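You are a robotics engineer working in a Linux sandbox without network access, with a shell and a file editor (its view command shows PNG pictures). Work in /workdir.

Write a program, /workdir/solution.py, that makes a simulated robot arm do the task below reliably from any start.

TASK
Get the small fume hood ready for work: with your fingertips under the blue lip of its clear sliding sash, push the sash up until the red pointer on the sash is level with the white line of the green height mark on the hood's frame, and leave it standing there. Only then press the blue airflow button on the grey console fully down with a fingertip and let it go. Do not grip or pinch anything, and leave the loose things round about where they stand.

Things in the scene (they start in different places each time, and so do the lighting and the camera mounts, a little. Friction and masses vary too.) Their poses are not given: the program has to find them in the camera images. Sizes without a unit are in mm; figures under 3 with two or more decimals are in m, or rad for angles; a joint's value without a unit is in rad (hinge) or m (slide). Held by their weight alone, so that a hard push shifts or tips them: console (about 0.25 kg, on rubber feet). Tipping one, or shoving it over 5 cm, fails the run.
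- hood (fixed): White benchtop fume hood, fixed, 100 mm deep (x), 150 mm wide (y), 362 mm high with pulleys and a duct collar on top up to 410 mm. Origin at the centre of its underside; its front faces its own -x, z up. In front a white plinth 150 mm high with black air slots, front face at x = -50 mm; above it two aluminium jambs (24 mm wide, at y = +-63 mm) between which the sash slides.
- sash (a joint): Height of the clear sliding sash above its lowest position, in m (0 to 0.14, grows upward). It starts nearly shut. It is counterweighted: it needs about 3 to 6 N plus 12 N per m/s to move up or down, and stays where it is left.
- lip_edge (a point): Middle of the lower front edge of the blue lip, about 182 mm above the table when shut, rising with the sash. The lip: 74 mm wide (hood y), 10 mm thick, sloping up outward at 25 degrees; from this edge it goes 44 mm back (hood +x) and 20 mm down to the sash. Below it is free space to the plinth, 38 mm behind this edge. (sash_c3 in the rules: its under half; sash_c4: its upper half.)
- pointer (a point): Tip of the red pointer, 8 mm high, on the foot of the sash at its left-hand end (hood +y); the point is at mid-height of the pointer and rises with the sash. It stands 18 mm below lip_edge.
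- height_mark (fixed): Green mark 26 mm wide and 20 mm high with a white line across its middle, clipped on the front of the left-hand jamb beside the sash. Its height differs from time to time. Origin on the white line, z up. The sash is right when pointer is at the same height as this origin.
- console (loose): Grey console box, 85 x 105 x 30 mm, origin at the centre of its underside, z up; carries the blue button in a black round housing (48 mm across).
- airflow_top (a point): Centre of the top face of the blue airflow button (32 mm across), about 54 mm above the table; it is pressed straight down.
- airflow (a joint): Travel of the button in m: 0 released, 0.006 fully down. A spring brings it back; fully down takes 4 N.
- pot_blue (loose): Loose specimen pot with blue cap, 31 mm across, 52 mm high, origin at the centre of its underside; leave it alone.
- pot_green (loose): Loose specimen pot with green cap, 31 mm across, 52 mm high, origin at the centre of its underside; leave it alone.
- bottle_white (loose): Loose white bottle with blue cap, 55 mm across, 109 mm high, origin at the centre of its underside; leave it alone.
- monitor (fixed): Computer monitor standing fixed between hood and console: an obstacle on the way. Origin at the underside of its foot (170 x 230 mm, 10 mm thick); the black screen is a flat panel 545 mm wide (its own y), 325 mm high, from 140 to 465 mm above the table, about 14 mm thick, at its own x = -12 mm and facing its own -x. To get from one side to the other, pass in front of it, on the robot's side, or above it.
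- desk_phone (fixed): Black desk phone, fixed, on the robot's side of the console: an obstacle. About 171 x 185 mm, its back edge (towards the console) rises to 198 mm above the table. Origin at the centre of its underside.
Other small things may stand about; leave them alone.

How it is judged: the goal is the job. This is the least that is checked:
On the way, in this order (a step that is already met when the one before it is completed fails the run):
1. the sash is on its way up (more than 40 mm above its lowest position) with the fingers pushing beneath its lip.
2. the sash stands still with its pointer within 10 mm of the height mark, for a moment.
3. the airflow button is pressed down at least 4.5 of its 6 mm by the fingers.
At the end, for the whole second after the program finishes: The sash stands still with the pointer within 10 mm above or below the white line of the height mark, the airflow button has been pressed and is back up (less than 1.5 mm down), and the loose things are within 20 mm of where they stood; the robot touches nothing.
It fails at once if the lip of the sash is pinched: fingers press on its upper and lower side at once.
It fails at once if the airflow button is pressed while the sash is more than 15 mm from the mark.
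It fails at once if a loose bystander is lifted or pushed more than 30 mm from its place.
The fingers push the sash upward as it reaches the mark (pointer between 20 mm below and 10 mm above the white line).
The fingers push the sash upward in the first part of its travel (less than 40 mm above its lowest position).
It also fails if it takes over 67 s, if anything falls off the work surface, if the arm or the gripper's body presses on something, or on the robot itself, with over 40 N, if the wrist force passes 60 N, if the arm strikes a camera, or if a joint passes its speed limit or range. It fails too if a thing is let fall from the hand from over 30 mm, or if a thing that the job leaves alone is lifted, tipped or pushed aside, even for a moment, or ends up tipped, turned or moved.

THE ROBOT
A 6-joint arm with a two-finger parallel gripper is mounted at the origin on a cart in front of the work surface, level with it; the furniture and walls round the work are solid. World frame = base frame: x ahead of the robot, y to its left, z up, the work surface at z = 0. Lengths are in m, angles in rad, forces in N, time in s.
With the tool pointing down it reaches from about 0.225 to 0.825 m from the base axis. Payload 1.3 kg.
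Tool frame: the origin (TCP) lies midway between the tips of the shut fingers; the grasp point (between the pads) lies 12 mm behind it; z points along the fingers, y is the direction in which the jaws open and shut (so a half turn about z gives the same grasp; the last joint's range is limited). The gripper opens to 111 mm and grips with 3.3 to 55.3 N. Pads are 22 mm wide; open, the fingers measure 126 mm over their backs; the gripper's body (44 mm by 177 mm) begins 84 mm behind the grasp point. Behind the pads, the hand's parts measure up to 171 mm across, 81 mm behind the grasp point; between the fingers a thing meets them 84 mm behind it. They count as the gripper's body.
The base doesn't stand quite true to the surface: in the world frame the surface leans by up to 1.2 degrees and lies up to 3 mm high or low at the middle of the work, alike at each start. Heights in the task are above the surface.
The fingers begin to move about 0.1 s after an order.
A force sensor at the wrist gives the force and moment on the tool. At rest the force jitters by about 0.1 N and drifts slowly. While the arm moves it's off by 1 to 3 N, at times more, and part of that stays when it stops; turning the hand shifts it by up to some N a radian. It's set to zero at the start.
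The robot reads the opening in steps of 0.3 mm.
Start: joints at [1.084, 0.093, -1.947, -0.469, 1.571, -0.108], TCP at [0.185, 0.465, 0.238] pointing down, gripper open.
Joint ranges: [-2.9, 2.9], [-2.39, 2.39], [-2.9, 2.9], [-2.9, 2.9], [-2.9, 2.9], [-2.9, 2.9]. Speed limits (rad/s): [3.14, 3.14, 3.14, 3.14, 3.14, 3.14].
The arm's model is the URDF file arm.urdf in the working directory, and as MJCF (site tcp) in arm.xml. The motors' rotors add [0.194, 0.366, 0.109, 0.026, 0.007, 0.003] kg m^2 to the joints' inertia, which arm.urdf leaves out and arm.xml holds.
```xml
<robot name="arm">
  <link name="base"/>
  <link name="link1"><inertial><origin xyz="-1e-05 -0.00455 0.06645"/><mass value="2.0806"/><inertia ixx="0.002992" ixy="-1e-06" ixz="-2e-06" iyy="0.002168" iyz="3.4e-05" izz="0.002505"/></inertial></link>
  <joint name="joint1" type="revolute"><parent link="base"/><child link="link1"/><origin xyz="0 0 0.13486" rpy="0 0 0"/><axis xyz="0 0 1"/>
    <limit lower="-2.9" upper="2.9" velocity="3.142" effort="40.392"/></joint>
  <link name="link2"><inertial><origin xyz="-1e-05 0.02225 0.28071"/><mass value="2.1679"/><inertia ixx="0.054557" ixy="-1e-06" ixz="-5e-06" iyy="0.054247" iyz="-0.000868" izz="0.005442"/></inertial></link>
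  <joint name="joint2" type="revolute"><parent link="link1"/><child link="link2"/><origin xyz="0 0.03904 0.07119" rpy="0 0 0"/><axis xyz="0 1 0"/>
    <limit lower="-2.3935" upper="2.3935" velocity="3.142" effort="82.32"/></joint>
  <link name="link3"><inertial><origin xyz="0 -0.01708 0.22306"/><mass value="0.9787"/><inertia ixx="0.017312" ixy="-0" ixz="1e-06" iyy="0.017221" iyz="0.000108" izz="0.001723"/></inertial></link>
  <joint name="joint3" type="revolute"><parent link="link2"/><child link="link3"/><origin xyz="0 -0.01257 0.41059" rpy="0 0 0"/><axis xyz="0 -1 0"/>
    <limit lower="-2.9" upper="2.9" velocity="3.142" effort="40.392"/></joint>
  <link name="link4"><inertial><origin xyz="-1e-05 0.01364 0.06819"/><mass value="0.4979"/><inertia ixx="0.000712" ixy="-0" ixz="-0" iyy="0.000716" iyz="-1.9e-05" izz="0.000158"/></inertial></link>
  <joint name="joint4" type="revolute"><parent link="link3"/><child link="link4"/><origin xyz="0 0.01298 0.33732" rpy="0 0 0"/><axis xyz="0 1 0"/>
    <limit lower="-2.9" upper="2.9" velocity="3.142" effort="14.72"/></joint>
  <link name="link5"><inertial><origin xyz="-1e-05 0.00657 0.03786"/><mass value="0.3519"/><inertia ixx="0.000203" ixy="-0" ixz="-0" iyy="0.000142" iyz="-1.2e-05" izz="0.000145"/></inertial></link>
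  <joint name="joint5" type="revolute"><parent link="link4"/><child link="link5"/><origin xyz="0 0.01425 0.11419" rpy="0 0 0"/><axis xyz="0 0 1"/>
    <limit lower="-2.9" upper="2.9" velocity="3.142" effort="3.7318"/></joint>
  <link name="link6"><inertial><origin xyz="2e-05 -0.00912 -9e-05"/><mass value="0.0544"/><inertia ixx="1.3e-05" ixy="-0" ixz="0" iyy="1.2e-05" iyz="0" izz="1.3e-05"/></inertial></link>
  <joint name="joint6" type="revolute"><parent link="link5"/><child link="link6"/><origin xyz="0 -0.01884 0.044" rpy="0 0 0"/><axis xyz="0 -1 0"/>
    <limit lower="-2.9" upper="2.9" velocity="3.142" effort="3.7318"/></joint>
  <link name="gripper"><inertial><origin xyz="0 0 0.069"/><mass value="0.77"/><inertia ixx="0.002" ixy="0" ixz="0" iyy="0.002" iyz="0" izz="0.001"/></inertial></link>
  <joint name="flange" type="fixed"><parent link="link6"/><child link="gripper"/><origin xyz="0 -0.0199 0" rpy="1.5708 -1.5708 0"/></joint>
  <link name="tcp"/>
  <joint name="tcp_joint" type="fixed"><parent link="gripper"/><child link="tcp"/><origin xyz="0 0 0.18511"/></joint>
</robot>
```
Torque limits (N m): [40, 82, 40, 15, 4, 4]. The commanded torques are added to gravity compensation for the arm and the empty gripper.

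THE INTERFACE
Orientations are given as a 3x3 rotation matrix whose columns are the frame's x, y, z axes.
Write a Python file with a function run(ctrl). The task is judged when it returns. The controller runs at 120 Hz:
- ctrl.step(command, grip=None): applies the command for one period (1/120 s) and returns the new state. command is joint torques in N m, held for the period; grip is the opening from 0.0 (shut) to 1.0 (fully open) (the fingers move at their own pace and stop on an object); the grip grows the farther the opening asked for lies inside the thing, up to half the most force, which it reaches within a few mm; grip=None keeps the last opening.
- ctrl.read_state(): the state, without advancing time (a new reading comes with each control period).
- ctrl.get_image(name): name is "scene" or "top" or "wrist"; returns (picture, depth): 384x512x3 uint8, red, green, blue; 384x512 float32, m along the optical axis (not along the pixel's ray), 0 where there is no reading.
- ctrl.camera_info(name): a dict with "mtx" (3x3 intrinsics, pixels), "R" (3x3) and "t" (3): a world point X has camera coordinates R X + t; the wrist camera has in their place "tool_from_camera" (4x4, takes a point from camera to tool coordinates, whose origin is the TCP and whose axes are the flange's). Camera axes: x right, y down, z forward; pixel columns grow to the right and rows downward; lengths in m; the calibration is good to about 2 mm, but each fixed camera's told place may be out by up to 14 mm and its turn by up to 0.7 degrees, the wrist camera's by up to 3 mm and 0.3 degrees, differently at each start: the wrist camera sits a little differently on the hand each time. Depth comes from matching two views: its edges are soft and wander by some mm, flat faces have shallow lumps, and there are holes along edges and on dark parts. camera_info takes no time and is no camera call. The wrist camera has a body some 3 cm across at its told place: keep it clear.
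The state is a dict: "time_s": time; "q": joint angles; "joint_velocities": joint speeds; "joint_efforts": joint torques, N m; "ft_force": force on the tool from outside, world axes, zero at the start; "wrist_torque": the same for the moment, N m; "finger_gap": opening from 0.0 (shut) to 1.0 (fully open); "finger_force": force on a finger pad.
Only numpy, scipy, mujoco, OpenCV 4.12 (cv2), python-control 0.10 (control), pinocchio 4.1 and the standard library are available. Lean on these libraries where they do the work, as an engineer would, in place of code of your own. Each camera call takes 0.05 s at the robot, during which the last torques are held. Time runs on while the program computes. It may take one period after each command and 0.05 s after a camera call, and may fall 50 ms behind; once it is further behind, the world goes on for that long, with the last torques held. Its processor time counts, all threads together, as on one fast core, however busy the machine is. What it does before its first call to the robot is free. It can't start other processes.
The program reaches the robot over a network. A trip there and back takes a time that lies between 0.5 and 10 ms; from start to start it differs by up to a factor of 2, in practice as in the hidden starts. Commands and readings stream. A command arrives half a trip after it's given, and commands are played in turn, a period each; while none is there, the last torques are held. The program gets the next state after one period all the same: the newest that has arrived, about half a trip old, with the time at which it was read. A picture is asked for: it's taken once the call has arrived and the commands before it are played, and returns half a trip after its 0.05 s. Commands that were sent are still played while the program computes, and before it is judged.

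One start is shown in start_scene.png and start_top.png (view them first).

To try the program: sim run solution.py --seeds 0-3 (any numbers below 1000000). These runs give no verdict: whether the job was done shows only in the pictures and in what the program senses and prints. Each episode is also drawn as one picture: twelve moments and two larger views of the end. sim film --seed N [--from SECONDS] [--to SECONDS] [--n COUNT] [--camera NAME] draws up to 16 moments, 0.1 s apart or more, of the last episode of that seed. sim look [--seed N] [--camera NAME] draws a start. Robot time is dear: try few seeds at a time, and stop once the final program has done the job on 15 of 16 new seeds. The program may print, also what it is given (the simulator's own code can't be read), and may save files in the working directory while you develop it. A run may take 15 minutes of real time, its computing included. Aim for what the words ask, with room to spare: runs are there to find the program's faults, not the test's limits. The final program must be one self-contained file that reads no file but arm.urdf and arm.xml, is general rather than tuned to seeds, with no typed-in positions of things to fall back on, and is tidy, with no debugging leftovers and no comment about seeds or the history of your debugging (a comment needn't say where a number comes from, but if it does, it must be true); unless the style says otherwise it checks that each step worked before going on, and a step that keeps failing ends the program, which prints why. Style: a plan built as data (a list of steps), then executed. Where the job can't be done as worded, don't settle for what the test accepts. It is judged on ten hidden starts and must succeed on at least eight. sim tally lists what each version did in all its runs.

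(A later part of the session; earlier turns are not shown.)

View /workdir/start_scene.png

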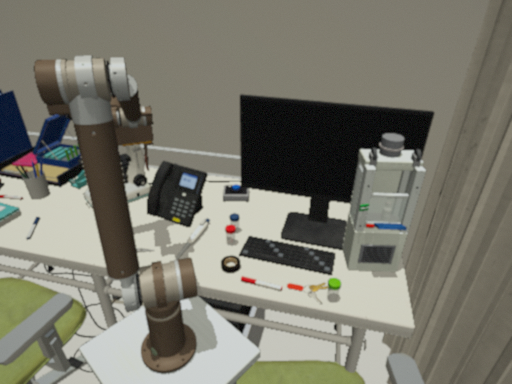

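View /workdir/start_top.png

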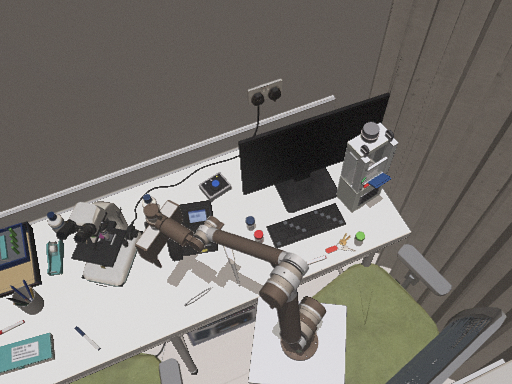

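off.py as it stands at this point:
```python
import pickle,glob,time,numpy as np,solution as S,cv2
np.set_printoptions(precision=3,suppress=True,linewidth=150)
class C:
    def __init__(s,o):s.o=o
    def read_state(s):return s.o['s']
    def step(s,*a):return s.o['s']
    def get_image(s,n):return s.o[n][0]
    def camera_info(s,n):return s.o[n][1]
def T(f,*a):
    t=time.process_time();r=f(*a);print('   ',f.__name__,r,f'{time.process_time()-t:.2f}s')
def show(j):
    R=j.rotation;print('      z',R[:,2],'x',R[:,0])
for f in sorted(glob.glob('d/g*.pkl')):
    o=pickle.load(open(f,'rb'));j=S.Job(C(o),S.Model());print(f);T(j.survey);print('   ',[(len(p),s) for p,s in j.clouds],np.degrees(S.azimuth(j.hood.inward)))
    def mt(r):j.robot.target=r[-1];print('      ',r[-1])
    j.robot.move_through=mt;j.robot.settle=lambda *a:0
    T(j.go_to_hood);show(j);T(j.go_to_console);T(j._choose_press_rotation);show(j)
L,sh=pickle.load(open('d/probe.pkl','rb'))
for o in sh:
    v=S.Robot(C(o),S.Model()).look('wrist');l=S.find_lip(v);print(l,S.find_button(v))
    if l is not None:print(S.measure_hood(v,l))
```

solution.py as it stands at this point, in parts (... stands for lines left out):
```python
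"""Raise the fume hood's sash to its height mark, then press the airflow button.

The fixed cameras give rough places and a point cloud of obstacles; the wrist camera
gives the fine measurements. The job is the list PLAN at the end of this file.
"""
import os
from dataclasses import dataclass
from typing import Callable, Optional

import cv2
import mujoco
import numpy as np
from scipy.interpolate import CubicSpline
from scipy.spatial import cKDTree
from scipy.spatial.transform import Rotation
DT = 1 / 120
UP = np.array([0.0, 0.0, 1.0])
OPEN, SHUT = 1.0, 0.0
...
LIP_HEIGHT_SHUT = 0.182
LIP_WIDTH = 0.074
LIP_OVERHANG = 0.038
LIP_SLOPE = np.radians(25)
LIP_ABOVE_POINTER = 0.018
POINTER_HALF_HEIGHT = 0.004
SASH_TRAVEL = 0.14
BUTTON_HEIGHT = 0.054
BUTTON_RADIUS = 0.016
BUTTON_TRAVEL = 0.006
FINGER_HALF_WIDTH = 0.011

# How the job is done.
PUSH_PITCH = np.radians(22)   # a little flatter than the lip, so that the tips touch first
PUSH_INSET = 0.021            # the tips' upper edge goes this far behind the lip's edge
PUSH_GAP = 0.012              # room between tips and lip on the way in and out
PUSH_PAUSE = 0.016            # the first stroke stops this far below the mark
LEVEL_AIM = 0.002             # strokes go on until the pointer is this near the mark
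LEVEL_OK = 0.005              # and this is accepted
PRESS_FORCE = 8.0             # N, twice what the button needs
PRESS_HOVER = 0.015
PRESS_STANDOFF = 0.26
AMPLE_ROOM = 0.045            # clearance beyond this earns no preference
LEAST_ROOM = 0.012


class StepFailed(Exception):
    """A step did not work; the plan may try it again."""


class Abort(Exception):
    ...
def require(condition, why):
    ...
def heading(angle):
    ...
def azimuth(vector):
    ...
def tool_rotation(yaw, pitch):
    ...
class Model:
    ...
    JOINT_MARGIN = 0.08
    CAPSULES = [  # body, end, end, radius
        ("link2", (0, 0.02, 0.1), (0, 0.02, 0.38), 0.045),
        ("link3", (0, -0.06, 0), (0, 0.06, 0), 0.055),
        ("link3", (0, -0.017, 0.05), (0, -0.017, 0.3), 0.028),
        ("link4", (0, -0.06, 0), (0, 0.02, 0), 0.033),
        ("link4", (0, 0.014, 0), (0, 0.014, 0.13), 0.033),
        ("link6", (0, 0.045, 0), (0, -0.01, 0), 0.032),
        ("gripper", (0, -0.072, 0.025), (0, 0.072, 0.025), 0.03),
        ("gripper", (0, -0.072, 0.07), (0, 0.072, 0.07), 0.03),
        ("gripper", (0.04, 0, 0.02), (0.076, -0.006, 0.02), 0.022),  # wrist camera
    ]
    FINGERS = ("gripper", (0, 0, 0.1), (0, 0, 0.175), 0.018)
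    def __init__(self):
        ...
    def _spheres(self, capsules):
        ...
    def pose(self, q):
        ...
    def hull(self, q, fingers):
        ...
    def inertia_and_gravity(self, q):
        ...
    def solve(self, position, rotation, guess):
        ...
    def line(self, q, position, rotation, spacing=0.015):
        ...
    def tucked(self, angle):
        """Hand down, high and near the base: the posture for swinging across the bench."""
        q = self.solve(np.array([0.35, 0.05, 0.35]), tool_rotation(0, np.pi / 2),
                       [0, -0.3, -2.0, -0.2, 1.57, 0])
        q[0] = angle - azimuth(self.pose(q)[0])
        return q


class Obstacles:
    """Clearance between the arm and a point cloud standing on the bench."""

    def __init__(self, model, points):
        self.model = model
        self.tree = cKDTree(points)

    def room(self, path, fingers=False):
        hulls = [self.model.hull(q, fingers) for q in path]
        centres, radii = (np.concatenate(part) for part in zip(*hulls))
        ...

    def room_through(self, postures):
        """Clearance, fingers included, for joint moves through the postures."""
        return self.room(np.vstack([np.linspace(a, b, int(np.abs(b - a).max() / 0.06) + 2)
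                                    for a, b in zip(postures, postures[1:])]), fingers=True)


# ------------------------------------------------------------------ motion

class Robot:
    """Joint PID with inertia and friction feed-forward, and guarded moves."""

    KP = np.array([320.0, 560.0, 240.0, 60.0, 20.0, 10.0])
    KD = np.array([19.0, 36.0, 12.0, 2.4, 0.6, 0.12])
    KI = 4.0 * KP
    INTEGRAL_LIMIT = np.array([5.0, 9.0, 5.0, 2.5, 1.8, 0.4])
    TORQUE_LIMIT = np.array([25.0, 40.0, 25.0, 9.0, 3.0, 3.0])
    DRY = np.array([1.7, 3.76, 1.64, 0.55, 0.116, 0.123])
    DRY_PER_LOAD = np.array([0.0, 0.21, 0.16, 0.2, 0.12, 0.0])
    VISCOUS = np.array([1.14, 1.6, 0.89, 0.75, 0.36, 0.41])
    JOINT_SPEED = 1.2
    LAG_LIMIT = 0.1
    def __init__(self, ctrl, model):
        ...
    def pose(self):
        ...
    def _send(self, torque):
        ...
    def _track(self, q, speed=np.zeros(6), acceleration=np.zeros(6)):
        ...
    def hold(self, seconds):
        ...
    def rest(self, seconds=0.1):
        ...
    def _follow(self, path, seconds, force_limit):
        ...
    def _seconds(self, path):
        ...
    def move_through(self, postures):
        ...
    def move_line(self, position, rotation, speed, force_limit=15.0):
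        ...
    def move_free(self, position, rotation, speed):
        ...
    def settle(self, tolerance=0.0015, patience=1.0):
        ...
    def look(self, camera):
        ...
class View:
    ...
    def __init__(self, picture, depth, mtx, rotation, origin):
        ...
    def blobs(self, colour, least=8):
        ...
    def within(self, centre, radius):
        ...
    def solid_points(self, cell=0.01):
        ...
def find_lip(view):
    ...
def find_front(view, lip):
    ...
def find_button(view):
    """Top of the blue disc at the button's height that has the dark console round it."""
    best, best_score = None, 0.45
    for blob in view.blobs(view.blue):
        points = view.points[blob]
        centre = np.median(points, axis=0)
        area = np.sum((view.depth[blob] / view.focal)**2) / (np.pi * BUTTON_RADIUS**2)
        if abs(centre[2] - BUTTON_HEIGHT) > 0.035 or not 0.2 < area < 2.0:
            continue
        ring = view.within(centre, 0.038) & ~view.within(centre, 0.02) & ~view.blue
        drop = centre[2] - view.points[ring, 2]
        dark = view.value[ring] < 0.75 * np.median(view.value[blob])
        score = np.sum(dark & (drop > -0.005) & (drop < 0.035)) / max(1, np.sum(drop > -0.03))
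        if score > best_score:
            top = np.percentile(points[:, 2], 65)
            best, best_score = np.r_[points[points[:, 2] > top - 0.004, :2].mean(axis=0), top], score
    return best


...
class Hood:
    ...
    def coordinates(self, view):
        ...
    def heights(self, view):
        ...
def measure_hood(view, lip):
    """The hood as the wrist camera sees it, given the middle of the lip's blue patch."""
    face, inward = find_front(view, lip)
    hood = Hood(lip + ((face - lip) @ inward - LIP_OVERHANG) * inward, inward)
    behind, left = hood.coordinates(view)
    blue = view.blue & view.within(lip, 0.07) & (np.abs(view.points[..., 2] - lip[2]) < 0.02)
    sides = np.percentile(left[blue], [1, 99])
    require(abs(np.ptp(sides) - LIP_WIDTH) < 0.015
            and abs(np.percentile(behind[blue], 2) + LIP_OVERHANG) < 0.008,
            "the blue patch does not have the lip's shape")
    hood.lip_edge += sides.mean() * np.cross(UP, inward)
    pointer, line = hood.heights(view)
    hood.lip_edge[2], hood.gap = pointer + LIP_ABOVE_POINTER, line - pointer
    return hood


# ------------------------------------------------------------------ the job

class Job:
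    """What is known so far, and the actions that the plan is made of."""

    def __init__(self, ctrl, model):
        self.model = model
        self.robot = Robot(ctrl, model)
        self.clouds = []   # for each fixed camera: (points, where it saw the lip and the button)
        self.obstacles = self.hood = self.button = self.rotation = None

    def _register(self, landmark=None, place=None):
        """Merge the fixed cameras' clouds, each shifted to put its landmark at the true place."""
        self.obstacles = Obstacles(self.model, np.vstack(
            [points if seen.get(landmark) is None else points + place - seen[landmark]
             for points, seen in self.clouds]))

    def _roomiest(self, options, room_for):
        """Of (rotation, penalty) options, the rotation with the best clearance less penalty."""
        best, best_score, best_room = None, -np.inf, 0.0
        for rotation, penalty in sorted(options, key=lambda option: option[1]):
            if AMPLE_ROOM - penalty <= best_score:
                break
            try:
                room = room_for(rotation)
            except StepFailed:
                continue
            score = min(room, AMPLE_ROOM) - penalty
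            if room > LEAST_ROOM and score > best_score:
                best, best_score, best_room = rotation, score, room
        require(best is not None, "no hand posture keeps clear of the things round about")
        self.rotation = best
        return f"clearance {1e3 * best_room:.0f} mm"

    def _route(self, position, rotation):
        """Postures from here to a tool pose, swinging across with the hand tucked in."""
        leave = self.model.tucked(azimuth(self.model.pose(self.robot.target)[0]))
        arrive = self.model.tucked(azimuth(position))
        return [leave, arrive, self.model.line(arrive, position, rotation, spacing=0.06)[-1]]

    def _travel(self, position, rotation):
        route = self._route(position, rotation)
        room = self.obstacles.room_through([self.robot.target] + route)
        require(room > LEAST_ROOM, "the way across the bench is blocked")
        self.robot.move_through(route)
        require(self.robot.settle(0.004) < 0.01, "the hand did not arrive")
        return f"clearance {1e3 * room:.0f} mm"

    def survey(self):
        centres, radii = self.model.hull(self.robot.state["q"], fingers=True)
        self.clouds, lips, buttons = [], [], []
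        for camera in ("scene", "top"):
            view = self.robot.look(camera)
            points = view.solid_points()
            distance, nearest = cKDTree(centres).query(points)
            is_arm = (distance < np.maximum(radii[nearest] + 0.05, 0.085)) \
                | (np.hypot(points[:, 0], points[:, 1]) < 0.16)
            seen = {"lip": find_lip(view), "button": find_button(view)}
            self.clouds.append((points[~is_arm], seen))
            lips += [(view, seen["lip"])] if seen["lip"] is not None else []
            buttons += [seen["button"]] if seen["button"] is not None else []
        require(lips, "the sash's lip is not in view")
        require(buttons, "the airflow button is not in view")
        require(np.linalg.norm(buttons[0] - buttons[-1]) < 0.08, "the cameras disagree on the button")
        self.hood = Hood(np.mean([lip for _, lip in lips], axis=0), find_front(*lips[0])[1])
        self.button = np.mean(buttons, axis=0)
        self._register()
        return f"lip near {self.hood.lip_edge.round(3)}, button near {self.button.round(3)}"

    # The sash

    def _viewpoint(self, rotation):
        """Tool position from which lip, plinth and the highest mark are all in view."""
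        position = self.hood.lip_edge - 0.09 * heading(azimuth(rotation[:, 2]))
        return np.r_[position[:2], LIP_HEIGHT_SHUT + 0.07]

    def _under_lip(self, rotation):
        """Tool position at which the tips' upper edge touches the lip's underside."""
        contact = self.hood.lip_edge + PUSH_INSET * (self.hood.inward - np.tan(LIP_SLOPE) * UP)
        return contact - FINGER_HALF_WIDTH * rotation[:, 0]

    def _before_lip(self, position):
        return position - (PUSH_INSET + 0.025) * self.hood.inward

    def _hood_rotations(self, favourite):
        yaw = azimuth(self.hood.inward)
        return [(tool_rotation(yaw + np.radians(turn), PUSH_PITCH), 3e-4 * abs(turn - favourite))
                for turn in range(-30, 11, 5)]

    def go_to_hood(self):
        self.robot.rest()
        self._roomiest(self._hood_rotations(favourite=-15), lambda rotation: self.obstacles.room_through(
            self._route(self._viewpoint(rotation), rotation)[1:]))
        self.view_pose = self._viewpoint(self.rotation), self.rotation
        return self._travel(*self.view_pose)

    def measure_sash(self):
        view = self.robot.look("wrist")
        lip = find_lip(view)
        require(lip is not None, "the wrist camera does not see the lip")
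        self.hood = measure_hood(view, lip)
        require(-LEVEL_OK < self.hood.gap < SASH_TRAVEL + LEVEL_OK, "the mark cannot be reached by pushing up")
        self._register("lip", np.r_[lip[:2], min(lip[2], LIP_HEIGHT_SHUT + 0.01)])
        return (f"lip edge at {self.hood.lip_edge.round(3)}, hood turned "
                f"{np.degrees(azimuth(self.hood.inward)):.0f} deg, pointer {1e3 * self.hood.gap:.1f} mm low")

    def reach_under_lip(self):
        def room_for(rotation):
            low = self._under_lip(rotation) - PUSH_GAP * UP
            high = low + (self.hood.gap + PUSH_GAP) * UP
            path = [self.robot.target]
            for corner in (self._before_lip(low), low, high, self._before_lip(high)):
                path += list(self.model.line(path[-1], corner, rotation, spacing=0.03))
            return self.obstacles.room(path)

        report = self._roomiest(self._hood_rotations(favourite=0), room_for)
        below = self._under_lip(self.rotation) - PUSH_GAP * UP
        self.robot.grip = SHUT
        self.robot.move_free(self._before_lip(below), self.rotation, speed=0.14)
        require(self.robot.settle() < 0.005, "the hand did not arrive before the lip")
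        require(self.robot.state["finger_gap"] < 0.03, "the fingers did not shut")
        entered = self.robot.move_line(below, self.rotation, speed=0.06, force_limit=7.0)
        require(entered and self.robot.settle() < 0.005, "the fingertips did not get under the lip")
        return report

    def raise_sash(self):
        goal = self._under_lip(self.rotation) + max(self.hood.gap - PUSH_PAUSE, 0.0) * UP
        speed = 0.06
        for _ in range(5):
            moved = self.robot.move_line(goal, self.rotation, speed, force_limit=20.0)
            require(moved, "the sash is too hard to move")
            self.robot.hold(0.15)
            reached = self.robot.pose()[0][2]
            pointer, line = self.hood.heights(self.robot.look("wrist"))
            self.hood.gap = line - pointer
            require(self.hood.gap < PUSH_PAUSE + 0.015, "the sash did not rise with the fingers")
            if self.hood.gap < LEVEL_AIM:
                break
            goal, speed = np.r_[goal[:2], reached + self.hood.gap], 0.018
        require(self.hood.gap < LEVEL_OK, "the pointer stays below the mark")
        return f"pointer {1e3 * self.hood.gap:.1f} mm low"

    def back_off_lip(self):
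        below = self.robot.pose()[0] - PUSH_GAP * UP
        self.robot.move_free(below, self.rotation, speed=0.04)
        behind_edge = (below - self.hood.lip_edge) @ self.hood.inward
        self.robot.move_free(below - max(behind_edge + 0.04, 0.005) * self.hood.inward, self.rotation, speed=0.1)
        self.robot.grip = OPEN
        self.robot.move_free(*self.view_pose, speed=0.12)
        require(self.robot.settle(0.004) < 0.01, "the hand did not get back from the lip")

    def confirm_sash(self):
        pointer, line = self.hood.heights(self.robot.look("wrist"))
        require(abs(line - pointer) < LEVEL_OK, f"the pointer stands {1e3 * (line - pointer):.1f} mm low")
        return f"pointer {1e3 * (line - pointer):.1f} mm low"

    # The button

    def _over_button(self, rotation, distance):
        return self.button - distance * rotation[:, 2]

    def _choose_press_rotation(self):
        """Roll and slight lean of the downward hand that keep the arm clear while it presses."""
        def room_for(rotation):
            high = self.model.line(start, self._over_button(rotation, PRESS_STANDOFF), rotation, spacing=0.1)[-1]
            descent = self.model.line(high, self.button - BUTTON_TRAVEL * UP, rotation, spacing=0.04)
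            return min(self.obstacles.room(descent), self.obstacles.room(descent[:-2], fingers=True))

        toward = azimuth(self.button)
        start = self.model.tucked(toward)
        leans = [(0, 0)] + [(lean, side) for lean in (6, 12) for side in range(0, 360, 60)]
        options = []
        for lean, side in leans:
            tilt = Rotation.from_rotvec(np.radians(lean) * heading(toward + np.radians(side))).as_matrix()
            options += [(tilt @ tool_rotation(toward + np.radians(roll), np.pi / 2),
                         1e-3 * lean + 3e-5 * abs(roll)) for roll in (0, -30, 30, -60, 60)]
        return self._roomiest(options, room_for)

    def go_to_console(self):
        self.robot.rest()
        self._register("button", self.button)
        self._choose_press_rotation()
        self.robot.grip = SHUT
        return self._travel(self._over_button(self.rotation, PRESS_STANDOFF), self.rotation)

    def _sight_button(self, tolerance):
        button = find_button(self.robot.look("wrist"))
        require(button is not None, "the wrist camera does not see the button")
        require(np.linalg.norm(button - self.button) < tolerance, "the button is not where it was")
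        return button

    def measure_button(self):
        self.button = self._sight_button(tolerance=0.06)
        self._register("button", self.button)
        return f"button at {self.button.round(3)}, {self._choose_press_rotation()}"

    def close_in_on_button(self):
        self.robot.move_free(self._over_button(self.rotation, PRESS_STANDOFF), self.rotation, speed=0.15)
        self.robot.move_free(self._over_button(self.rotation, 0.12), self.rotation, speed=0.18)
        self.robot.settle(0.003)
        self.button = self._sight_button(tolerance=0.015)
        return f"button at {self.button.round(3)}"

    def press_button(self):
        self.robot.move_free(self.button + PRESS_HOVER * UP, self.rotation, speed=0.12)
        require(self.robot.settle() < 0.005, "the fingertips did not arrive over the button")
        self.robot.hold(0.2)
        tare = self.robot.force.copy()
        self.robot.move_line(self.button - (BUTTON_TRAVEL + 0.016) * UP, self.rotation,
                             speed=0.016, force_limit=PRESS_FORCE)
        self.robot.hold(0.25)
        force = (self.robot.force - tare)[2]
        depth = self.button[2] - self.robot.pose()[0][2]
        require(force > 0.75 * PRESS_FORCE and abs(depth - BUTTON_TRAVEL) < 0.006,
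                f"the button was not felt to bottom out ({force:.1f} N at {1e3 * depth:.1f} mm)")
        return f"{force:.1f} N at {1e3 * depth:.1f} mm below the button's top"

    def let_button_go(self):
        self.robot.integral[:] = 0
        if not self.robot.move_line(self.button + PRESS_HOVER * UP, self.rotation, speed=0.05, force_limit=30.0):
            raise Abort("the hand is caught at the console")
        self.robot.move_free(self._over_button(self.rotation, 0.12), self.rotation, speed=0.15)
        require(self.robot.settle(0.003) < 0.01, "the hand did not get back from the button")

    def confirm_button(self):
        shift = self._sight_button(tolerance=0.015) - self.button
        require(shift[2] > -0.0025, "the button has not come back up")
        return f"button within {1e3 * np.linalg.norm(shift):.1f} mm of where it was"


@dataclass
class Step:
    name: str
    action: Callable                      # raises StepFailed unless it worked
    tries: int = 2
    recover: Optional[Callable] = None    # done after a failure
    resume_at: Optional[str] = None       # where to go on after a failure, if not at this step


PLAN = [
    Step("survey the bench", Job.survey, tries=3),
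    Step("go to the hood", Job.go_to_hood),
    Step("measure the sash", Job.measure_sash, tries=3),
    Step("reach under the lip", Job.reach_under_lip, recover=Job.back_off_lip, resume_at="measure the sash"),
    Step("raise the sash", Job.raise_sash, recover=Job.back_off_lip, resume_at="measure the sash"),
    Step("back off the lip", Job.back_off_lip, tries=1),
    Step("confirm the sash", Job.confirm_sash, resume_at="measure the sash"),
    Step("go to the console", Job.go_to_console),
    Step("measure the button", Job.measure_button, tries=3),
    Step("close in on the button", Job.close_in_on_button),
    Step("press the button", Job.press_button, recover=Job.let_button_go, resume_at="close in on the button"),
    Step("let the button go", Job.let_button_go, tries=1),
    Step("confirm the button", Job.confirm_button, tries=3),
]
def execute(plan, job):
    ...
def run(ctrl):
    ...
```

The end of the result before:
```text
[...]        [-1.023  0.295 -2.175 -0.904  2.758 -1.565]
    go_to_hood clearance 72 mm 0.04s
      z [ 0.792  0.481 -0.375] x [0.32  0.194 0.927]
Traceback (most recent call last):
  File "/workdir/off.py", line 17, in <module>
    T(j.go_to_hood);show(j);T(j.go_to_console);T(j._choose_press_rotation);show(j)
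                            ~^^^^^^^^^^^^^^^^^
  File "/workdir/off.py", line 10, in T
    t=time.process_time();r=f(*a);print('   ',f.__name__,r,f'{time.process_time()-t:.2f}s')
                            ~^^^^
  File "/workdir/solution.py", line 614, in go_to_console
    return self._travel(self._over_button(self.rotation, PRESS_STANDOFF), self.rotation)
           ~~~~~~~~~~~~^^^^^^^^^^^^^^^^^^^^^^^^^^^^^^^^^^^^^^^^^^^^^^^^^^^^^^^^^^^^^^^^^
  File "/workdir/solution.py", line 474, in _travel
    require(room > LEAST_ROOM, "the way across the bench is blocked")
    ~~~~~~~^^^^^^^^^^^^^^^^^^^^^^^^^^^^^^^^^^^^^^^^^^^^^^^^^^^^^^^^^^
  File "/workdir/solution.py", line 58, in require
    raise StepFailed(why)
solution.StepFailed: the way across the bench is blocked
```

```bash
cd /workdir; cat > dbg.py <<'E'
exec(open('off.py').read().split("for f in sorted")[0])
def worst(j,path,fing=True):
    b=(9,)
    for q in path:
        c,r=j.model.hull(q,fing);d,i=j.obstacles.tree.query(c);k=np.argmin(d-r)
        if d[k]-r[k]<b[0]:b=(d[k]-r[k],j.model.hulls[fing][0][k],c[k],j.obstacles.tree.data[i[k]])
    return b
for f in sorted(glob.glob('d/g*.pkl')):
    o=pickle.load(open(f,'rb'));j=S.Job(C(o),S.Model());j.survey()
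    v=j.robot.look('scene')
    for b in v.blobs(v.blue):
        c=np.median(v.points[b],0)
        if np.linalg.norm(c-j.button)<.2 and c[2]<.1:
            ring = v.within(c, 0.038) & ~v.within(c, 0.02) & ~v.blue;drop=c[2]-v.points[ring,2]
            print('  ',c,np.sum((v.depth[b]/v.focal)**2)/(np.pi*.016**2),np.median(v.value[b]),np.percentile(v.value[ring],[10,30,50,70]),np.percentile(drop,[10,50,90]))
    j._register('button',j.button);print(j._choose_press_rotation());show(j)
    r=[j.model.tucked(-.5)]+j._route(j._over_button(j.rotation,.26),j.rotation)[1:]
    for a,b in zip(r,r[1:]):print(worst(j,np.linspace(a,b,20)))
E
OMP_NUM_THREADS=1 python dbg.py
```

```text
   [0.54  0.383 0.051] 0.9179467135644527 132.5 [ 35.  90. 105. 123.] [0.013 0.026 0.052]
clearance 33 mm
      z [ 0.103  0.015 -0.995] x [0.782 0.616 0.091]
(np.float64(0.10659191995461476), np.int64(7), array([0.378, 0.205, 0.515]), array([0.48 , 0.254, 0.454]))
(np.float64(0.004453950671827363), np.int64(7), array([0.466, 0.289, 0.459]), array([0.485, 0.261, 0.456]))
   [0.538 0.371 0.041] 0.742221834031829 116.0 [ 39.   62.   82.  105.6] [0.01  0.017 0.038]
   [0.43  0.248 0.06 ] 0.5242026945274828 110.5 [134.6 187.4 207.  209. ] [0.024 0.06  0.066]
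clearance 23 mm
      z [ 0.104  0.007 -0.995] x [0.825 0.558 0.091]
(np.float64(0.10226588874771561), np.int64(7), array([0.389, 0.182, 0.515]), array([0.493, 0.23 , 0.465]))
(np.float64(-0.012473483159356556), np.int64(7), array([0.474, 0.248, 0.456]), array([0.489, 0.239, 0.454]))
   [0.556 0.384 0.05 ] 0.8537277814846171 136.0 [ 36.   99.9 103.5 112. ] [0.01  0.022 0.045]
clearance 12 mm
      z [ 0.208  0.012 -0.978] x [0.816 0.549 0.18 ]
(np.float64(0.10606022769545911), np.int64(7), array([0.398, 0.162, 0.515]), array([0.503, 0.21 , 0.459]))
(np.float64(-0.011999317831792377), np.int64(7), array([0.477, 0.26 , 0.463]), array([0.487, 0.246, 0.459]))
   [0.576 0.383 0.059] 0.6574255281560906 167.5 [ 68.   75.  110.  117.6] [0.008 0.018 0.04 ]
clearance 19 mm
      z [ 0.208  0.012 -0.978] x [0.816 0.549 0.18 ]
(np.float64(0.10184495386613157), np.int64(7), array([0.388, 0.186, 0.515]), array([0.492, 0.226, 0.462]))
(np.float64(0.005976059013353172), np.int64(7), array([0.477, 0.261, 0.462]), array([0.495, 0.229, 0.464]))
   [0.545 0.396 0.053] 0.5758823883934543 158.0 [ 66.   92.2 107.  128. ] [0.013 0.022 0.047]
clearance 33 mm
      z [ 0.207  0.021 -0.978] x [0.792 0.583 0.18 ]
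(np.float64(0.10068054749600178), np.int64(7), array([0.392, 0.176, 0.515]), array([0.478, 0.231, 0.447]))
(np.float64(0.010655507136615894), np.int64(7), array([0.463, 0.281, 0.448]), array([0.495, 0.256, 0.453]))
   [0.578 0.387 0.04 ] 0.8797854270957304 140.5 [ 34.   44.4  77.  108.6] [0.009 0.015 0.04 ]
   [0.446 0.254 0.061] 0.51888655811387 107.0 [141.4 210.4 216.  218. ] [0.037 0.063 0.068]
clearance 19 mm
      z [ 0.208  0.012 -0.978] x [0.816 0.55  0.18 ]
(np.float64(0.10952063870060072), np.int64(7), array([0.398, 0.163, 0.515]), array([0.506, 0.207, 0.456]))
(np.float64(-0.006667820500711935), np.int64(7), array([0.487, 0.27 , 0.446]), array([0.497, 0.249, 0.444]))
```

```bash
cd /workdir; cat > dbg2.py <<'E'
exec(open('dbg.py').read().split("for f in sorted(glob.glob('d/g*.pkl')):\n    o=")[0])
from scipy.spatial.transform import Rotation
for f in sorted(glob.glob('d/g*.pkl'))[1:3]:
    o=pickle.load(open(f,'rb'));j=S.Job(C(o),S.Model());j.survey();j._register('button',j.button);print(j.button)
    tw=S.azimuth(j.button);st=j.model.tucked(tw)
    for lean,side in [(0,0)]+[(l,s) for l in(10,20) for s in range(0,360,45)]:
        res=[]
        for roll in range(-90,91,30):
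            R=Rotation.from_rotvec(np.radians(lean)*S.heading(tw+np.radians(side))).as_matrix()@S.tool_rotation(tw+np.radians(roll),np.pi/2)
            h=j.model.line(st,j._over_button(R,.26),R,.1)[-1];p=j.model.line(h,j.button-[0,0,.006],R,.04);res.append(worst(j,p,False))
        b=max(res,key=lambda r:r[0]);print(lean,side,[int(r[0]*1e3) for r in res],b[1:])
E
OMP_NUM_THREADS=1 python dbg2.py
```

```text
[0.539 0.363 0.048]
0 0 [7, 6, 7, 7, 7, 7, 7] (np.int64(4), array([0.437, 0.221, 0.266]), array([0.476, 0.229, 0.263]))
10 0 [-15, -7, -7, -7, -7, -7, -15] (np.int64(4), array([0.473, 0.259, 0.453]), array([0.489, 0.239, 0.454]))
10 45 [-26, -26, -26, -26, -26, -26, -26] (np.int64(4), array([0.494, 0.216, 0.434]), array([0.496, 0.222, 0.434]))
10 90 [-24, -24, -24, -24, -24, -24, -24] (np.int64(4), array([0.477, 0.247, 0.327]), array([0.484, 0.242, 0.327]))
10 135 [-1, -1, -1, -1, -1, -1, -1] (np.int64(4), array([0.452, 0.255, 0.281]), array([0.476, 0.235, 0.282]))
10 180 [19, 22, 22, 22, 11, -4, 19] (np.int64(4), array([0.424, 0.247, 0.262]), array([0.476, 0.229, 0.263]))
10 225 [20, 26, 13, 24, 1, -8, 20] (np.int64(7), array([0.48 , 0.304, 0.196]), array([0.492, 0.249, 0.204]))
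10 270 [4, 2, -20, -5, 0, 2, 36] (np.int64(7), array([0.458, 0.309, 0.18 ]), array([0.418, 0.361, 0.175]))
10 315 [-5, -27, -19, -2, -2, -2, -5] (np.int64(4), array([0.501, 0.288, 0.409]), array([0.507, 0.262, 0.394]))
20 0 [-31, -31, -31, -31, -31, -31, -31] (np.int64(4), array([0.489, 0.238, 0.334]), array([0.489, 0.238, 0.333]))
20 45 [-24, -24, -24, -24, -24, -24, -24] (np.int64(4), array([0.508, 0.217, 0.297]), array([0.504, 0.215, 0.305]))
Traceback (most recent call last):
  File "/workdir/dbg2.py", line 10, in <module>
    h=j.model.line(st,j._over_button(R,.26),R,.1)[-1];p=j.model.line(h,j.button-[0,0,.006],R,.04);res.append(worst(j,p,False))
      ~~~~~~~~~~~~^^^^^^^^^^^^^^^^^^^^^^^^^^^^^^^
  File "/workdir/solution.py", line 153, in line
    path.append(self.solve(p + u * (position - p), between, path[-1]))
                ~~~~~~~~~~^^^^^^^^^^^^^^^^^^^^^^^^^^^^^^^^^^^^^^^^^^^
  File "/workdir/solution.py", line 143, in solve
    raise StepFailed("the pose is out of reach")
solution.StepFailed: the pose is out of reach
```

```bash
cd /workdir; cat > dbg2.py <<'E'
exec(open('dbg.py').read().split("for f in sorted(glob.glob('d/g*.pkl')):\n    o=")[0])
from scipy.spatial.transform import Rotation
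for f in sorted(glob.glob('d/g*.pkl'))[0:4]:
    o=pickle.load(open(f,'rb'));j=S.Job(C(o),S.Model());j.survey();j._register('button',j.button);print(j.button)
    tw=S.azimuth(j.button);st=j.model.tucked(tw)
    for lean,side in [(0,0)]+[(l,s) for l in(10,17,24) for s in range(150,271,30)]:
        res=[]
        for roll in range(-120,121,20):
            R=Rotation.from_rotvec(np.radians(lean)*S.heading(tw+np.radians(side))).as_matrix()@S.tool_rotation(tw+np.radians(roll),np.pi/2)
            try:h=j.model.line(st,j._over_button(R,.26),R,.1)[-1];p=j.model.line(h,j.button-[0,0,.006],R,.02);res.append(worst(j,p,False))
            except S.StepFailed:res.append((-.099,))
        b=max(res,key=lambda r:r[0]);print(lean,side,' '.join('%3d'%int(r[0]*1e3) for r in res),b[1:])
E
OMP_NUM_THREADS=1 python dbg2.py
```

```text
[0.526 0.413 0.048]
0 0   5   8  10  10  10  10  10  10  10   5   8  10  10 (np.int64(4), array([0.435, 0.263, 0.418]), array([0.479, 0.259, 0.416]))
10 150   7   9  20  22  22  22  22  22  18   7   9  20  22 (np.int64(4), array([0.438, 0.298, 0.276]), array([0.479, 0.26 , 0.268]))
10 180  -3  -1  10  30  32  32  32  20   8  -3  -1  10  18 (np.int64(4), array([0.42 , 0.289, 0.262]), array([0.479, 0.26 , 0.268]))
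10 210 -11 -10   1  24  41  41  30  11   0 -11 -10   1  10 (np.int64(4), array([0.416, 0.372, 0.254]), array([0.415, 0.369, 0.18 ]))
10 240 -18 -13   2  26  36  36  28   9  -9 -18 -13   2   5 (np.int64(4), array([0.413, 0.354, 0.248]), array([0.415, 0.369, 0.18 ]))
10 270 -15 -10  11  25   9   4  20   9  -7 -15 -10  11   5 (np.int64(7), array([0.449, 0.306, 0.407]), array([0.479, 0.26 , 0.404]))
17 150  13   9  22  39  40  40  40  27  18  13   9  22  33 (np.int64(4), array([0.441, 0.322, 0.28 ]), array([0.479, 0.26 , 0.268]))
17 180  -2  -7   1  21  45  45  27  10   0  -2  -7   1   8 (np.int64(4), array([0.397, 0.391, 0.257]), array([0.398, 0.395, 0.179]))
17 210 -24 -25 -12   8  32  32  14  -2 -12 -24 -25 -12 -10 (np.int64(4), array([0.394, 0.38 , 0.242]), array([0.398, 0.395, 0.179]))
17 240 -24 -22  -9  12  25  25   8  -7 -22 -24 -22  -9 -12 (np.int64(4), array([0.406, 0.362, 0.238]), array([0.415, 0.369, 0.18 ]))
17 270 -22 -14   4  23   6  -6  -6  -9 -25 -22 -14   6  -9 (np.int64(7), array([0.465, 0.319, 0.177]), array([0.484, 0.27 , 0.168]))
24 150  14  12  23  40  60  49  49  27  17  14  12  23  28 (np.int64(7), array([0.578, 0.588, 0.439]), array([0.636, 0.643, 0.419]))
24 180 -13 -12  -4  12  35  37  20  -1 -10 -13 -12  -4  -3 (np.int64(4), array([0.384, 0.408, 0.249]), array([0.388, 0.407, 0.179]))
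24 210 -25 -23 -25  -7  15  19  -4 -19 -26 -25 -23 -25 -15 (np.int64(7), array([0.447, 0.504, 0.17 ]), array([0.402, 0.489, 0.154]))
24 240 -24 -25 -21  -4  11  13 -10 -25 -26 -24 -25 -21 -16 (np.int64(7), array([0.459, 0.413, 0.188]), array([0.42 , 0.398, 0.175]))
24 270 -26 -14  -2   8   4  -7  -8 -27 -28 -26 -14 -11 -16 (np.int64(7), array([0.466, 0.285, 0.437]), array([0.486, 0.262, 0.439]))
[0.539 0.363 0.048]
0 0   7   7   7   6   7   7   7   7   7   7   7   7   6 (np.int64(4), array([0.437, 0.221, 0.266]), array([0.476, 0.229, 0.263]))
10 150   5   6   6   6   6   6   6   6   6   5   6   6   6 (np.int64(4), array([0.442, 0.255, 0.276]), array([0.476, 0.235, 0.282]))
10 180  -4   8  22  22  22  22  22  21   4  -4   8  22  22 (np.int64(4), array([0.423, 0.25 , 0.281]), array([0.476, 0.235, 0.282]))
10 210  -9   7  30  31  24  27  35  12  -1  -9   7  30  13 (np.int64(4), array([0.41 , 0.233, 0.248]), array([0.476, 0.229, 0.263]))
10 240  -6   8  32  18   6   0   9   7  -8  -6  12  27   9 (np.int64(7), array([0.534, 0.308, 0.401]), array([0.507, 0.262, 0.394]))
10 270 -15  -6  14   2 -16 -26  -7   9  -6   2  24  25   2 (np.int64(7), array([0.461, 0.295, 0.218]), array([0.494, 0.251, 0.214]))
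17 150   8  10  19  19  19  19  19  19  16   8  10  19  19 (np.int64(4), array([0.447, 0.279, 0.28 ]), array([0.476, 0.235, 0.282]))
17 180  -5  -3  18  38  38  38  38  18   0  -5  -3  18  15 (np.int64(4), array([0.415, 0.266, 0.257]), array([0.48 , 0.236, 0.263]))
17 210 -26 -11  11  34  32  36  22   2 -17 -26 -11  11   0 (np.int64(7), array([0.512, 0.315, 0.209]), array([0.494, 0.251, 0.214]))
17 240 -21   1  24  26   9   9  11  -9 -21 -21   1   9 -11 (np.int64(7), array([0.462, 0.295, 0.185]), array([0.49 , 0.247, 0.194]))
17 270 -18 -18 -19  -2 -16 -27 -22 -26 -16   0  21  12  -4 (np.int64(7), array([0.439, 0.311, 0.168]), array([0.412, 0.354, 0.163]))
24 150  10  10  25  35  35  35  35  35  23  10  10  25  35 (np.int64(4), array([0.452, 0.303, 0.283]), array([0.486, 0.244, 0.285]))
24 180 -15 -14   3  28  34  34  34  12  -4 -15 -14   3   3 (np.int64(4), array([0.414, 0.382, 0.249]), array([0.399, 0.393, 0.184]))
24 210 -25 -24  -5  15  24  24   6 -13 -24 -25 -24  -5 -14 (np.int64(4), array([0.401, 0.361, 0.232]), array([0.397, 0.371, 0.176]))
24 240 -25  -5  12  23  17   8   0 -20 -28 -25  -5  -9 -18 (np.int64(7), array([0.457, 0.331, 0.193]), array([0.418, 0.361, 0.175]))
24 270 -18 -16 -17  -6 -11 -26 -26 -29 -19   0  16  -3 -15 (np.int64(7), array([0.446, 0.392, 0.196]), array([0.413, 0.39 , 0.177]))
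[0.58  0.382 0.059]
0 0 -26 -26 -26 -26 -26 -26 -26 -26 -26 -26 -26 -26 -26 (np.int64(4), array([0.478, 0.24 , 0.315]), array([0.483, 0.242, 0.32 ]))
10 150  -8  -8  -8  -8  -8  -8  -8  -8  -8  -8  -8  -8  -8 (np.int64(4), array([0.485, 0.289, 0.381]), array([0.495, 0.266, 0.382]))
10 180  -3  -3  -3  -3  -3  -3  -3  -3  -3  -3  -3  -3  -3 (np.int64(4), array([0.464, 0.267, 0.273]), array([0.485, 0.246, 0.279]))
10 210   2   2   2   2   2   2   2   2   2   2   2   2   2 (np.int64(4), array([0.45 , 0.253, 0.259]), array([0.485, 0.247, 0.256]))
10 240   7   7   7   7   7   7   7   7   7   7   7   7   7 (np.int64(4), array([0.444, 0.236, 0.249]), array([0.482, 0.245, 0.239]))
10 270   6   8   7 -10  -5   6   8   8   8   8   8   7 -10 (np.int64(4), array([0.447, 0.221, 0.247]), array([0.483, 0.237, 0.238]))
17 150  17  17  17  17  17  17  17  17  17  17  17  17  17 (np.int64(4), array([0.488, 0.304, 0.31 ]), array([0.493, 0.257, 0.33 ]))
17 180  15  15  15  15  15  15  15  15  15  15  15  15  15 (np.int64(4), array([0.455, 0.286, 0.268]), array([0.487, 0.249, 0.266]))
17 210   5   5  19  19  19  19  19  19  16   5   5  19  19 (np.int64(4), array([0.433, 0.263, 0.244]), array([0.482, 0.245, 0.239]))
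17 240  -4   8  27  21  13   9  26  23   6  -4   8  27  16 (np.int64(4), array([0.423, 0.235, 0.226]), array([0.482, 0.245, 0.239]))
17 270 -20 -18   5  -8 -26 -23 -17   4   6   5  19  10  -8 (np.int64(4), array([0.47 , 0.312, 0.387]), array([0.495, 0.266, 0.382]))
24 150  14   6  10  22  23  10  11  21  29  14   6  10  22 (np.int64(7), array([0.639, 0.534, 0.453]), array([0.69 , 0.559, 0.437]))
24 180  21  15  24  31  31  31  31  31  25  21  15  24  31 (np.int64(4), array([0.447, 0.304, 0.262]), array([0.488, 0.256, 0.249]))
24 210  -6  -8   9  18  18  18  18  14   2  -6  -8   9   8 (np.int64(4), array([0.407, 0.357, 0.235]), array([0.418, 0.373, 0.187]))
24 240 -20  -2  22  24  13  19  19   4 -11 -20  -2  16  -2 (np.int64(4), array([0.416, 0.329, 0.224]), array([0.418, 0.373, 0.187]))
24 270 -15 -18 -19 -13 -22 -27 -27 -22 -13   0  18  11 -12 (np.int64(7), array([0.471, 0.308, 0.378]), array([0.495, 0.266, 0.382]))
[0.581 0.383 0.057]
0 0 -18 -18 -18 -18 -18 -18 -18 -18 -18 -18 -18 -18 -18 (np.int64(4), array([0.479, 0.242, 0.294]), array([0.489, 0.235, 0.286]))
10 150   4   4   4   4   4   4   4   4   4   4   4   4   4 (np.int64(4), array([0.484, 0.276, 0.284]), array([0.496, 0.241, 0.293]))
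10 180  10  10  10  10  10  10  10  10  10  10  10  10  10 (np.int64(4), array([0.464, 0.271, 0.29 ]), array([0.496, 0.241, 0.293]))
10 210  13  13  13  13  13  13  13  13  13  13  13  13  13 (np.int64(4), array([0.451, 0.255, 0.257]), array([0.488, 0.227, 0.256]))
10 240  12  12  12  12  12  12  12  12  12  12  12  12  12 (np.int64(4), array([0.445, 0.238, 0.247]), array([0.488, 0.227, 0.256]))
10 270   7   7   7   7   7   7   7   7   7   7   7   7   7 (np.int64(4), array([0.448, 0.222, 0.244]), array([0.487, 0.218, 0.233]))
17 150  26  26  26  26  26  26  26  26  26  26  26  26  26 (np.int64(4), array([0.488, 0.3  , 0.289]), array([0.496, 0.241, 0.293]))
17 180  31  32  32  32  32  32  32  32  32  31  32  32  32 (np.int64(4), array([0.456, 0.287, 0.266]), array([0.489, 0.235, 0.286]))
17 210  16  21  26  26  26  26  26  26  22  16  21  26  26 (np.int64(4), array([0.41 , 0.337, 0.244]), array([0.418, 0.346, 0.186]))
17 240  10  16  22  22  22  22  22  22  14  10  16  22  22 (np.int64(4), array([0.421, 0.321, 0.235]), array([0.418, 0.346, 0.186]))
17 270 -11  -4  20   7 -12 -17  -5  19  21  18  27  27   7 (np.int64(4), array([0.429, 0.21 , 0.219]), array([0.487, 0.218, 0.233]))
24 150  11   6   9  19  18  10  11  19  25  11   6   9  19 (np.int64(7), array([0.64 , 0.535, 0.451]), array([0.689, 0.559, 0.462]))
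24 180  25  27  36  36  36  36  36  36  34  25  27  36  36 (np.int64(4), array([0.404, 0.365, 0.259]), array([0.41 , 0.369, 0.19 ]))
24 210  -1   4  10  10  10  10  10  10   8  -1   4  10  10 (np.int64(4), array([0.408, 0.358, 0.232]), array([0.41 , 0.369, 0.19 ]))
24 240 -10  -2   5   5   5   5   5   5  -4 -10  -2   5   1 (np.int64(4), array([0.417, 0.331, 0.222]), array([0.418, 0.346, 0.186]))
24 270 -14 -18 -12   2 -11 -17 -24 -17   0   5  19  27   6 (np.int64(7), array([0.463, 0.29 , 0.214]), array([0.493, 0.241, 0.21 ]))
```

```bash
cd /workdir; cat > ed.py <<'E'
s=open('solution.py').read()
def rep(a,b):
    global s
    assert s.count(a)==1,a
    s=s.replace(a,b)
def between(a,b,new):
    global s
    i=s.index(a);j=s.index(b,i);s=s[:i]+new+s[j:]
rep("FINGER_HALF_WIDTH = 0.011\n","TIP_HALF_SIZE = np.array([0.011, 0.007])   # end face of the shut fingers, along tool x and y\n")
rep("FINGER_HALF_WIDTH * rot","TIP_HALF_SIZE[0] * rot")
rep("PRESS_STANDOFF = 0.26\n","LOOK_DISTANCE = 0.12          # fingertips to button for the close look\nTRAVEL_HEIGHT = 0.35\n")
rep("np.array([0.35, 0.05, 0.35])","np.array([0.35, 0.05, TRAVEL_HEIGHT])")
rep("LEAST_ROOM = 0.012","LEAST_ROOM = 0.008")
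rep("< 0.75 * np.median(view.value[blob])","< np.median(view.value[blob])")
rep("None, 0.45","None, 0.4")
between("    def _register(","    def survey(",'''    def _scenery(self, view, margin):
        """The view's solid points without those of the arm and its base."""
        points = view.solid_points()
        centres, radii = self.model.hull(self.robot.state["q"], fingers=True)
        distance, nearest = cKDTree(centres).query(points)
        return points[(distance > radii[nearest] + margin) & (np.hypot(points[:, 0], points[:, 1]) > 0.16)]

    def _register(self, landmark=None, place=None, extra=()):
        """Merge the fixed cameras' clouds, each shifted to put its landmark at the true place."""
        shifted = [points if seen.get(landmark) is None else points + place - seen[landmark]
                   for points, seen in self.clouds]
        self.obstacles = Obstacles(self.model, np.vstack(shifted + list(extra)))

    def _travel(self, position, rotation):
        """Tuck the hand in, swing across and reach out to a pose, by the roomiest way."""
        leave = self.model.tucked(azimuth(self.model.pose(self.robot.target)[0]))
        goal = self.model.reach(position, rotation)
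        turning_points = [(self.model.tucked(azimuth(position) + np.radians(beyond)), 2e-4 * abs(beyond))
                          for beyond in range(-20, 31, 10)]
        arrive, room = roomiest(turning_points, lambda q: self.obstacles.room_through(
            [self.robot.target, leave, q, goal]))
        self.robot.move_through([leave, arrive, goal])
        require(self.robot.settle(0.004) < 0.01, "the hand did not arrive")
        return f"clearance {1e3 * room:.0f} mm"

''')
between('        centres, radii = self.model.hull(self.robot.state["q"], fingers=True)\n        self.clouds',"            lips +=",'''        self.clouds, lips, buttons = [], [], []
        for camera in ("scene", "top"):
            view = self.robot.look(camera)
            seen = {"lip": find_lip(view), "button": find_button(view)}
            self.clouds.append((self._scenery(view, margin=0.065), seen))
''')
rep("self.button = self.rotation = None","self.button = self.rotation = self.view_pose = None")
rep('''        return q


class Obstacles''','''        return q

    def reach(self, position, rotation):
        """Joint angles for a tool pose, in the same elbow and wrist arrangement as tucked()."""
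        return self.line(self.tucked(azimuth(position)), position, rotation, spacing=0.1)[-1]


class Obstacles''')
rep('''

# ------------------------------------------------------------------ motion''','''

def roomiest(options, room_for):
    """Of (option, penalty) pairs, the option with the most clearance less penalty, and its clearance."""
    best, best_score = None, -np.inf
    for option, penalty in sorted(options, key=lambda pair: pair[1]):
        if AMPLE_ROOM - penalty <= best_score:
            break
        try:
            room = room_for(option)
        except StepFailed:
            continue
        score = min(room, AMPLE_ROOM) - penalty
        if room > LEAST_ROOM and score > best_score:
            best, best_score = (option, room), score
    require(best is not None, "the arm cannot keep clear of the things round about")
    return best


# ------------------------------------------------------------------ motion''')
between("        self._roomiest(self._hood_rotations(favourite=-15)","        return self._travel(*self.view_pose)",'''        rotation, _ = roomiest(self._hood_rotations(favourite=-15), lambda rotation: self.obstacles.room(
            [self.model.reach(self._viewpoint(rotation), rotation)]))
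        self.view_pose = self._viewpoint(rotation), rotation
        self.rotation = rotation
''')
rep("report = self._roomiest(self._hood_rotations(favourite=0), room_for)","self.rotation, room = roomiest(self._hood_rotations(favourite=0), room_for)")
rep("        return report\n",'        return f"clearance {1e3 * room:.0f} mm"\n')
between("    def _over_button(","    def confirm_button",'''    def _on_button(self, rotation):
        """Tool position at which the lowest part of the fingertips touches the button's middle."""
        axes = rotation[:, :2]
        return self.button + axes @ (TIP_HALF_SIZE * np.tanh(axes[2] / 0.08))

    def _press_corners(self, rotation):
        """Tool positions on the way down: high view, close view, hover, button fully down."""
        close = self.button - LOOK_DISTANCE * rotation[:, 2]
        touch = self._on_button(rotation)
        return np.r_[close[:2], TRAVEL_HEIGHT], close, touch + PRESS_HOVER * UP, touch - BUTTON_TRAVEL * UP

    def _choose_press_rotation(self):
        """Lean and roll of the downward hand that keep the arm clear of the monitor and the phone."""
        def room_for(rotation):
            high, close, _, down = self._press_corners(rotation)
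            upper = self.model.line(self.model.solve(high, rotation, upright), close, rotation, spacing=0.04)
            lower = self.model.line(upper[-1], down, rotation, spacing=0.04)
            return min(self.obstacles.room(upper, fingers=True), self.obstacles.room(lower))

        def leaning(lean, side, roll):
            tilt = Rotation.from_rotvec(np.radians(lean) * heading(toward + np.radians(side)))
            return tilt.as_matrix() @ tool_rotation(toward + np.radians(roll), np.pi / 2)

        def best_of(angles):
            options = [(a, 4e-4 * a[0] + 2e-5 * abs(a[2])) for a in angles]
            return roomiest(options, lambda a: room_for(leaning(*a)))

        toward = azimuth(self.button)
        upright = self.model.reach(np.r_[self.button[:2], TRAVEL_HEIGHT], leaning(0, 0, 0))
        rolls = (-30, 0, 30)
        (lean, side, roll), _ = best_of([*product([0], [0], rolls), *product((12, 21), range(0, 360, 30), rolls)])
        angles, room = best_of(product({max(lean - 4, 0), lean, lean + 4},
                                       (side - 12, side, side + 12), (roll - 12, roll, roll + 12)))
        self.rotation = leaning(*angles)
        return f"hand leaning {angles[0]} deg, clearance {1e3 * room:.0f} mm"

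    def go_to_console(self):
        self.robot.rest()
        self._register("button", self.button)
        self._choose_press_rotation()
        self.robot.grip = SHUT
        return self._travel(self._press_corners(self.rotation)[0], self.rotation)

    def _sight_button(self, view, tolerance):
        button = find_button(view)
        require(button is not None, "the wrist camera does not see the button")
        require(np.linalg.norm(button - self.button) < tolerance, "the button is not where it was")
        return button

    def measure_button(self):
        view = self.robot.look("wrist")
        self.button = self._sight_button(view, tolerance=0.06)
        self._register("button", self.button, extra=[self._scenery(view, margin=0.03)])
        return f"button at {self.button.round(3)}, {self._choose_press_rotation()}"

    def descend_to_console(self):
        high, close, _, _ = self._press_corners(self.rotation)
        self.robot.move_free(high, self.rotation, speed=0.15)
        self.robot.move_free(close, self.rotation, speed=0.18)
        require(self.robot.settle(0.003) < 0.01, "the hand did not arrive over the console")

    def aim_at_button(self):
        self.button = self._sight_button(self.robot.look("wrist"), tolerance=0.015)
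        return f"button at {self.button.round(3)}"

    def press_button(self):
        _, _, hover, down = self._press_corners(self.rotation)
        self.robot.move_free(hover, self.rotation, speed=0.12)
        require(self.robot.settle() < 0.005, "the fingertips did not arrive over the button")
        self.robot.hold(0.2)
        tare = self.robot.force.copy()
        self.robot.move_line(down - 0.016 * UP, self.rotation, speed=0.016, force_limit=PRESS_FORCE)
        self.robot.hold(0.25)
        force = (self.robot.force - tare)[2]
        depth = (self._on_button(self.rotation) - self.robot.pose()[0])[2]
        require(force > 0.75 * PRESS_FORCE and abs(depth - BUTTON_TRAVEL) < 0.006,
                f"the button was not felt to bottom out ({force:.1f} N at {1e3 * depth:.1f} mm)")
        return f"{force:.1f} N at {1e3 * depth:.1f} mm below the button's top"

    def let_button_go(self):
        _, close, hover, _ = self._press_corners(self.rotation)
        if not self.robot.move_line(hover, self.rotation, speed=0.05, force_limit=30.0):
            raise Abort("the hand is caught at the console")
        self.robot.move_free(close, self.rotation, speed=0.15)
        require(self.robot.settle(0.003) < 0.01, "the hand did not get back from the button")

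''')
rep("self._sight_button(tolerance=0.015) - self",'self._sight_button(self.robot.look("wrist"), tolerance=0.015) - self')
rep('''    Step("close in on the button", Job.close_in_on_button),
''','''    Step("descend to the console", Job.descend_to_console, tries=1),
    Step("aim at the button", Job.aim_at_button, tries=3),
''')
rep('resume_at="close in on the button"','resume_at="aim at the button"')
rep("from typing","from itertools import product\nfrom typing")
open('solution.py','w').write(s)
E
python ed.py; OMP_NUM_THREADS=1 python off.py
```

```text
d/g0_1026.pkl
    survey lip near [ 0.554 -0.234  0.18 ], button near [0.535 0.398 0.051] 0.66s
    [(14181, {'lip': array([ 0.561, -0.245,  0.186]), 'button': array([0.543, 0.384, 0.054])}), (22550, {'lip': array([ 0.548, -0.222,  0.174]), 'button': array([0.526, 0.413, 0.048])})] 46.275404553042435
       [-1.023  0.295 -2.175 -0.904  2.758 -1.565]
    go_to_hood clearance 72 mm 0.05s
      z [ 0.792  0.481 -0.375] x [0.32  0.194 0.927]
       [ 0.736  0.527 -0.996  0.163  1.222  0.43 ]
    go_to_console clearance 57 mm 1.46s
    _choose_press_rotation hand leaning 21 deg, clearance 46 mm 1.24s
      z [ 0.15  -0.326 -0.934] x [0.944 0.327 0.037]
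d/g1_1024.pkl
    survey lip near [ 0.532 -0.261  0.193], button near [0.539 0.363 0.048] 0.39s
    [(14162, {'lip': array([ 0.532, -0.256,  0.191]), 'button': array([0.537, 0.371, 0.043])}), (23894, {'lip': array([ 0.533, -0.267,  0.195]), 'button': array([0.54 , 0.355, 0.053])})] 37.31291843076686
       [-1.088  0.329 -2.304 -1.29   2.747 -1.325]
    go_to_hood clearance 78 mm 0.02s
      z [ 0.858  0.352 -0.375] x [0.347 0.142 0.927]
       [ 0.722  0.506 -1.029  0.189  1.161  0.37 ]
    go_to_console clearance 48 mm 1.58s
    _choose_press_rotation hand leaning 25 deg, clearance 45 mm 1.65s
      z [ 0.158 -0.392 -0.906] x [0.927 0.374 0.   ]
d/g2_1023.pkl
    survey lip near [ 0.535 -0.242  0.183], button near [0.568 0.383 0.057] 0.39s
    [(14200, {'lip': array([ 0.523, -0.241,  0.182]), 'button': array([0.556, 0.383, 0.054])}), (23677, {'lip': array([ 0.548, -0.243,  0.184]), 'button': array([0.58 , 0.382, 0.059])})] 29.326680557287474
       [-1.041  0.462 -2.43  -1.921  2.671 -0.917]
    go_to_hood clearance 76 mm 0.04s
      z [ 0.898  0.229 -0.375] x [0.363 0.093 0.927]
       [ 0.715  0.61  -0.859  0.252  1.16   0.154]
    go_to_console clearance 45 mm 1.31s
    _choose_press_rotation hand leaning 25 deg, clearance 45 mm 1.23s
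      z [ 0.158 -0.392 -0.906] x [ 0.837  0.54  -0.088]
d/g3_1019.pkl
    survey lip near [0.365 0.441 0.176], button near [0.581 0.383 0.057] 0.22s
    [(14492, {'lip': array([0.181, 1.133, 0.166]), 'button': array([0.578, 0.383, 0.06 ])}), (23532, {'lip': array([ 0.549, -0.252,  0.186]), 'button': array([0.584, 0.384, 0.054])})] 168.28907411980705
Traceback (most recent call last):
  File "/workdir/off.py", line 17, in <module>
    T(j.go_to_hood);show(j);T(j.go_to_console);T(j._choose_press_rotation);show(j)
    ~^^^^^^^^^^^^^^
  File "/workdir/off.py", line 10, in T
    t=time.process_time();r=f(*a);print('   ',f.__name__,r,f'{time.process_time()-t:.2f}s')
                            ~^^^^
  File "/workdir/solution.py", line 528, in go_to_hood
    rotation, _ = roomiest(self._hood_rotations(favourite=-15), lambda rotation: self.obstacles.room(
                  ~~~~~~~~^^^^^^^^^^^^^^^^^^^^^^^^^^^^^^^^^^^^^^^^^^^^^^^^^^^^^^^^^^^^^^^^^^^^^^^^^^^
  File "/workdir/solution.py", line 202, in roomiest
    require(best is not None, "the arm cannot keep clear of the things round about")
    ~~~~~~~^^^^^^^^^^^^^^^^^^^^^^^^^^^^^^^^^^^^^^^^^^^^^^^^^^^^^^^^^^^^^^^^^^^^^^^^^
  File "/workdir/solution.py", line 60, in require
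    raise StepFailed(why)
solution.StepFailed: the arm cannot keep clear of the things round about
```

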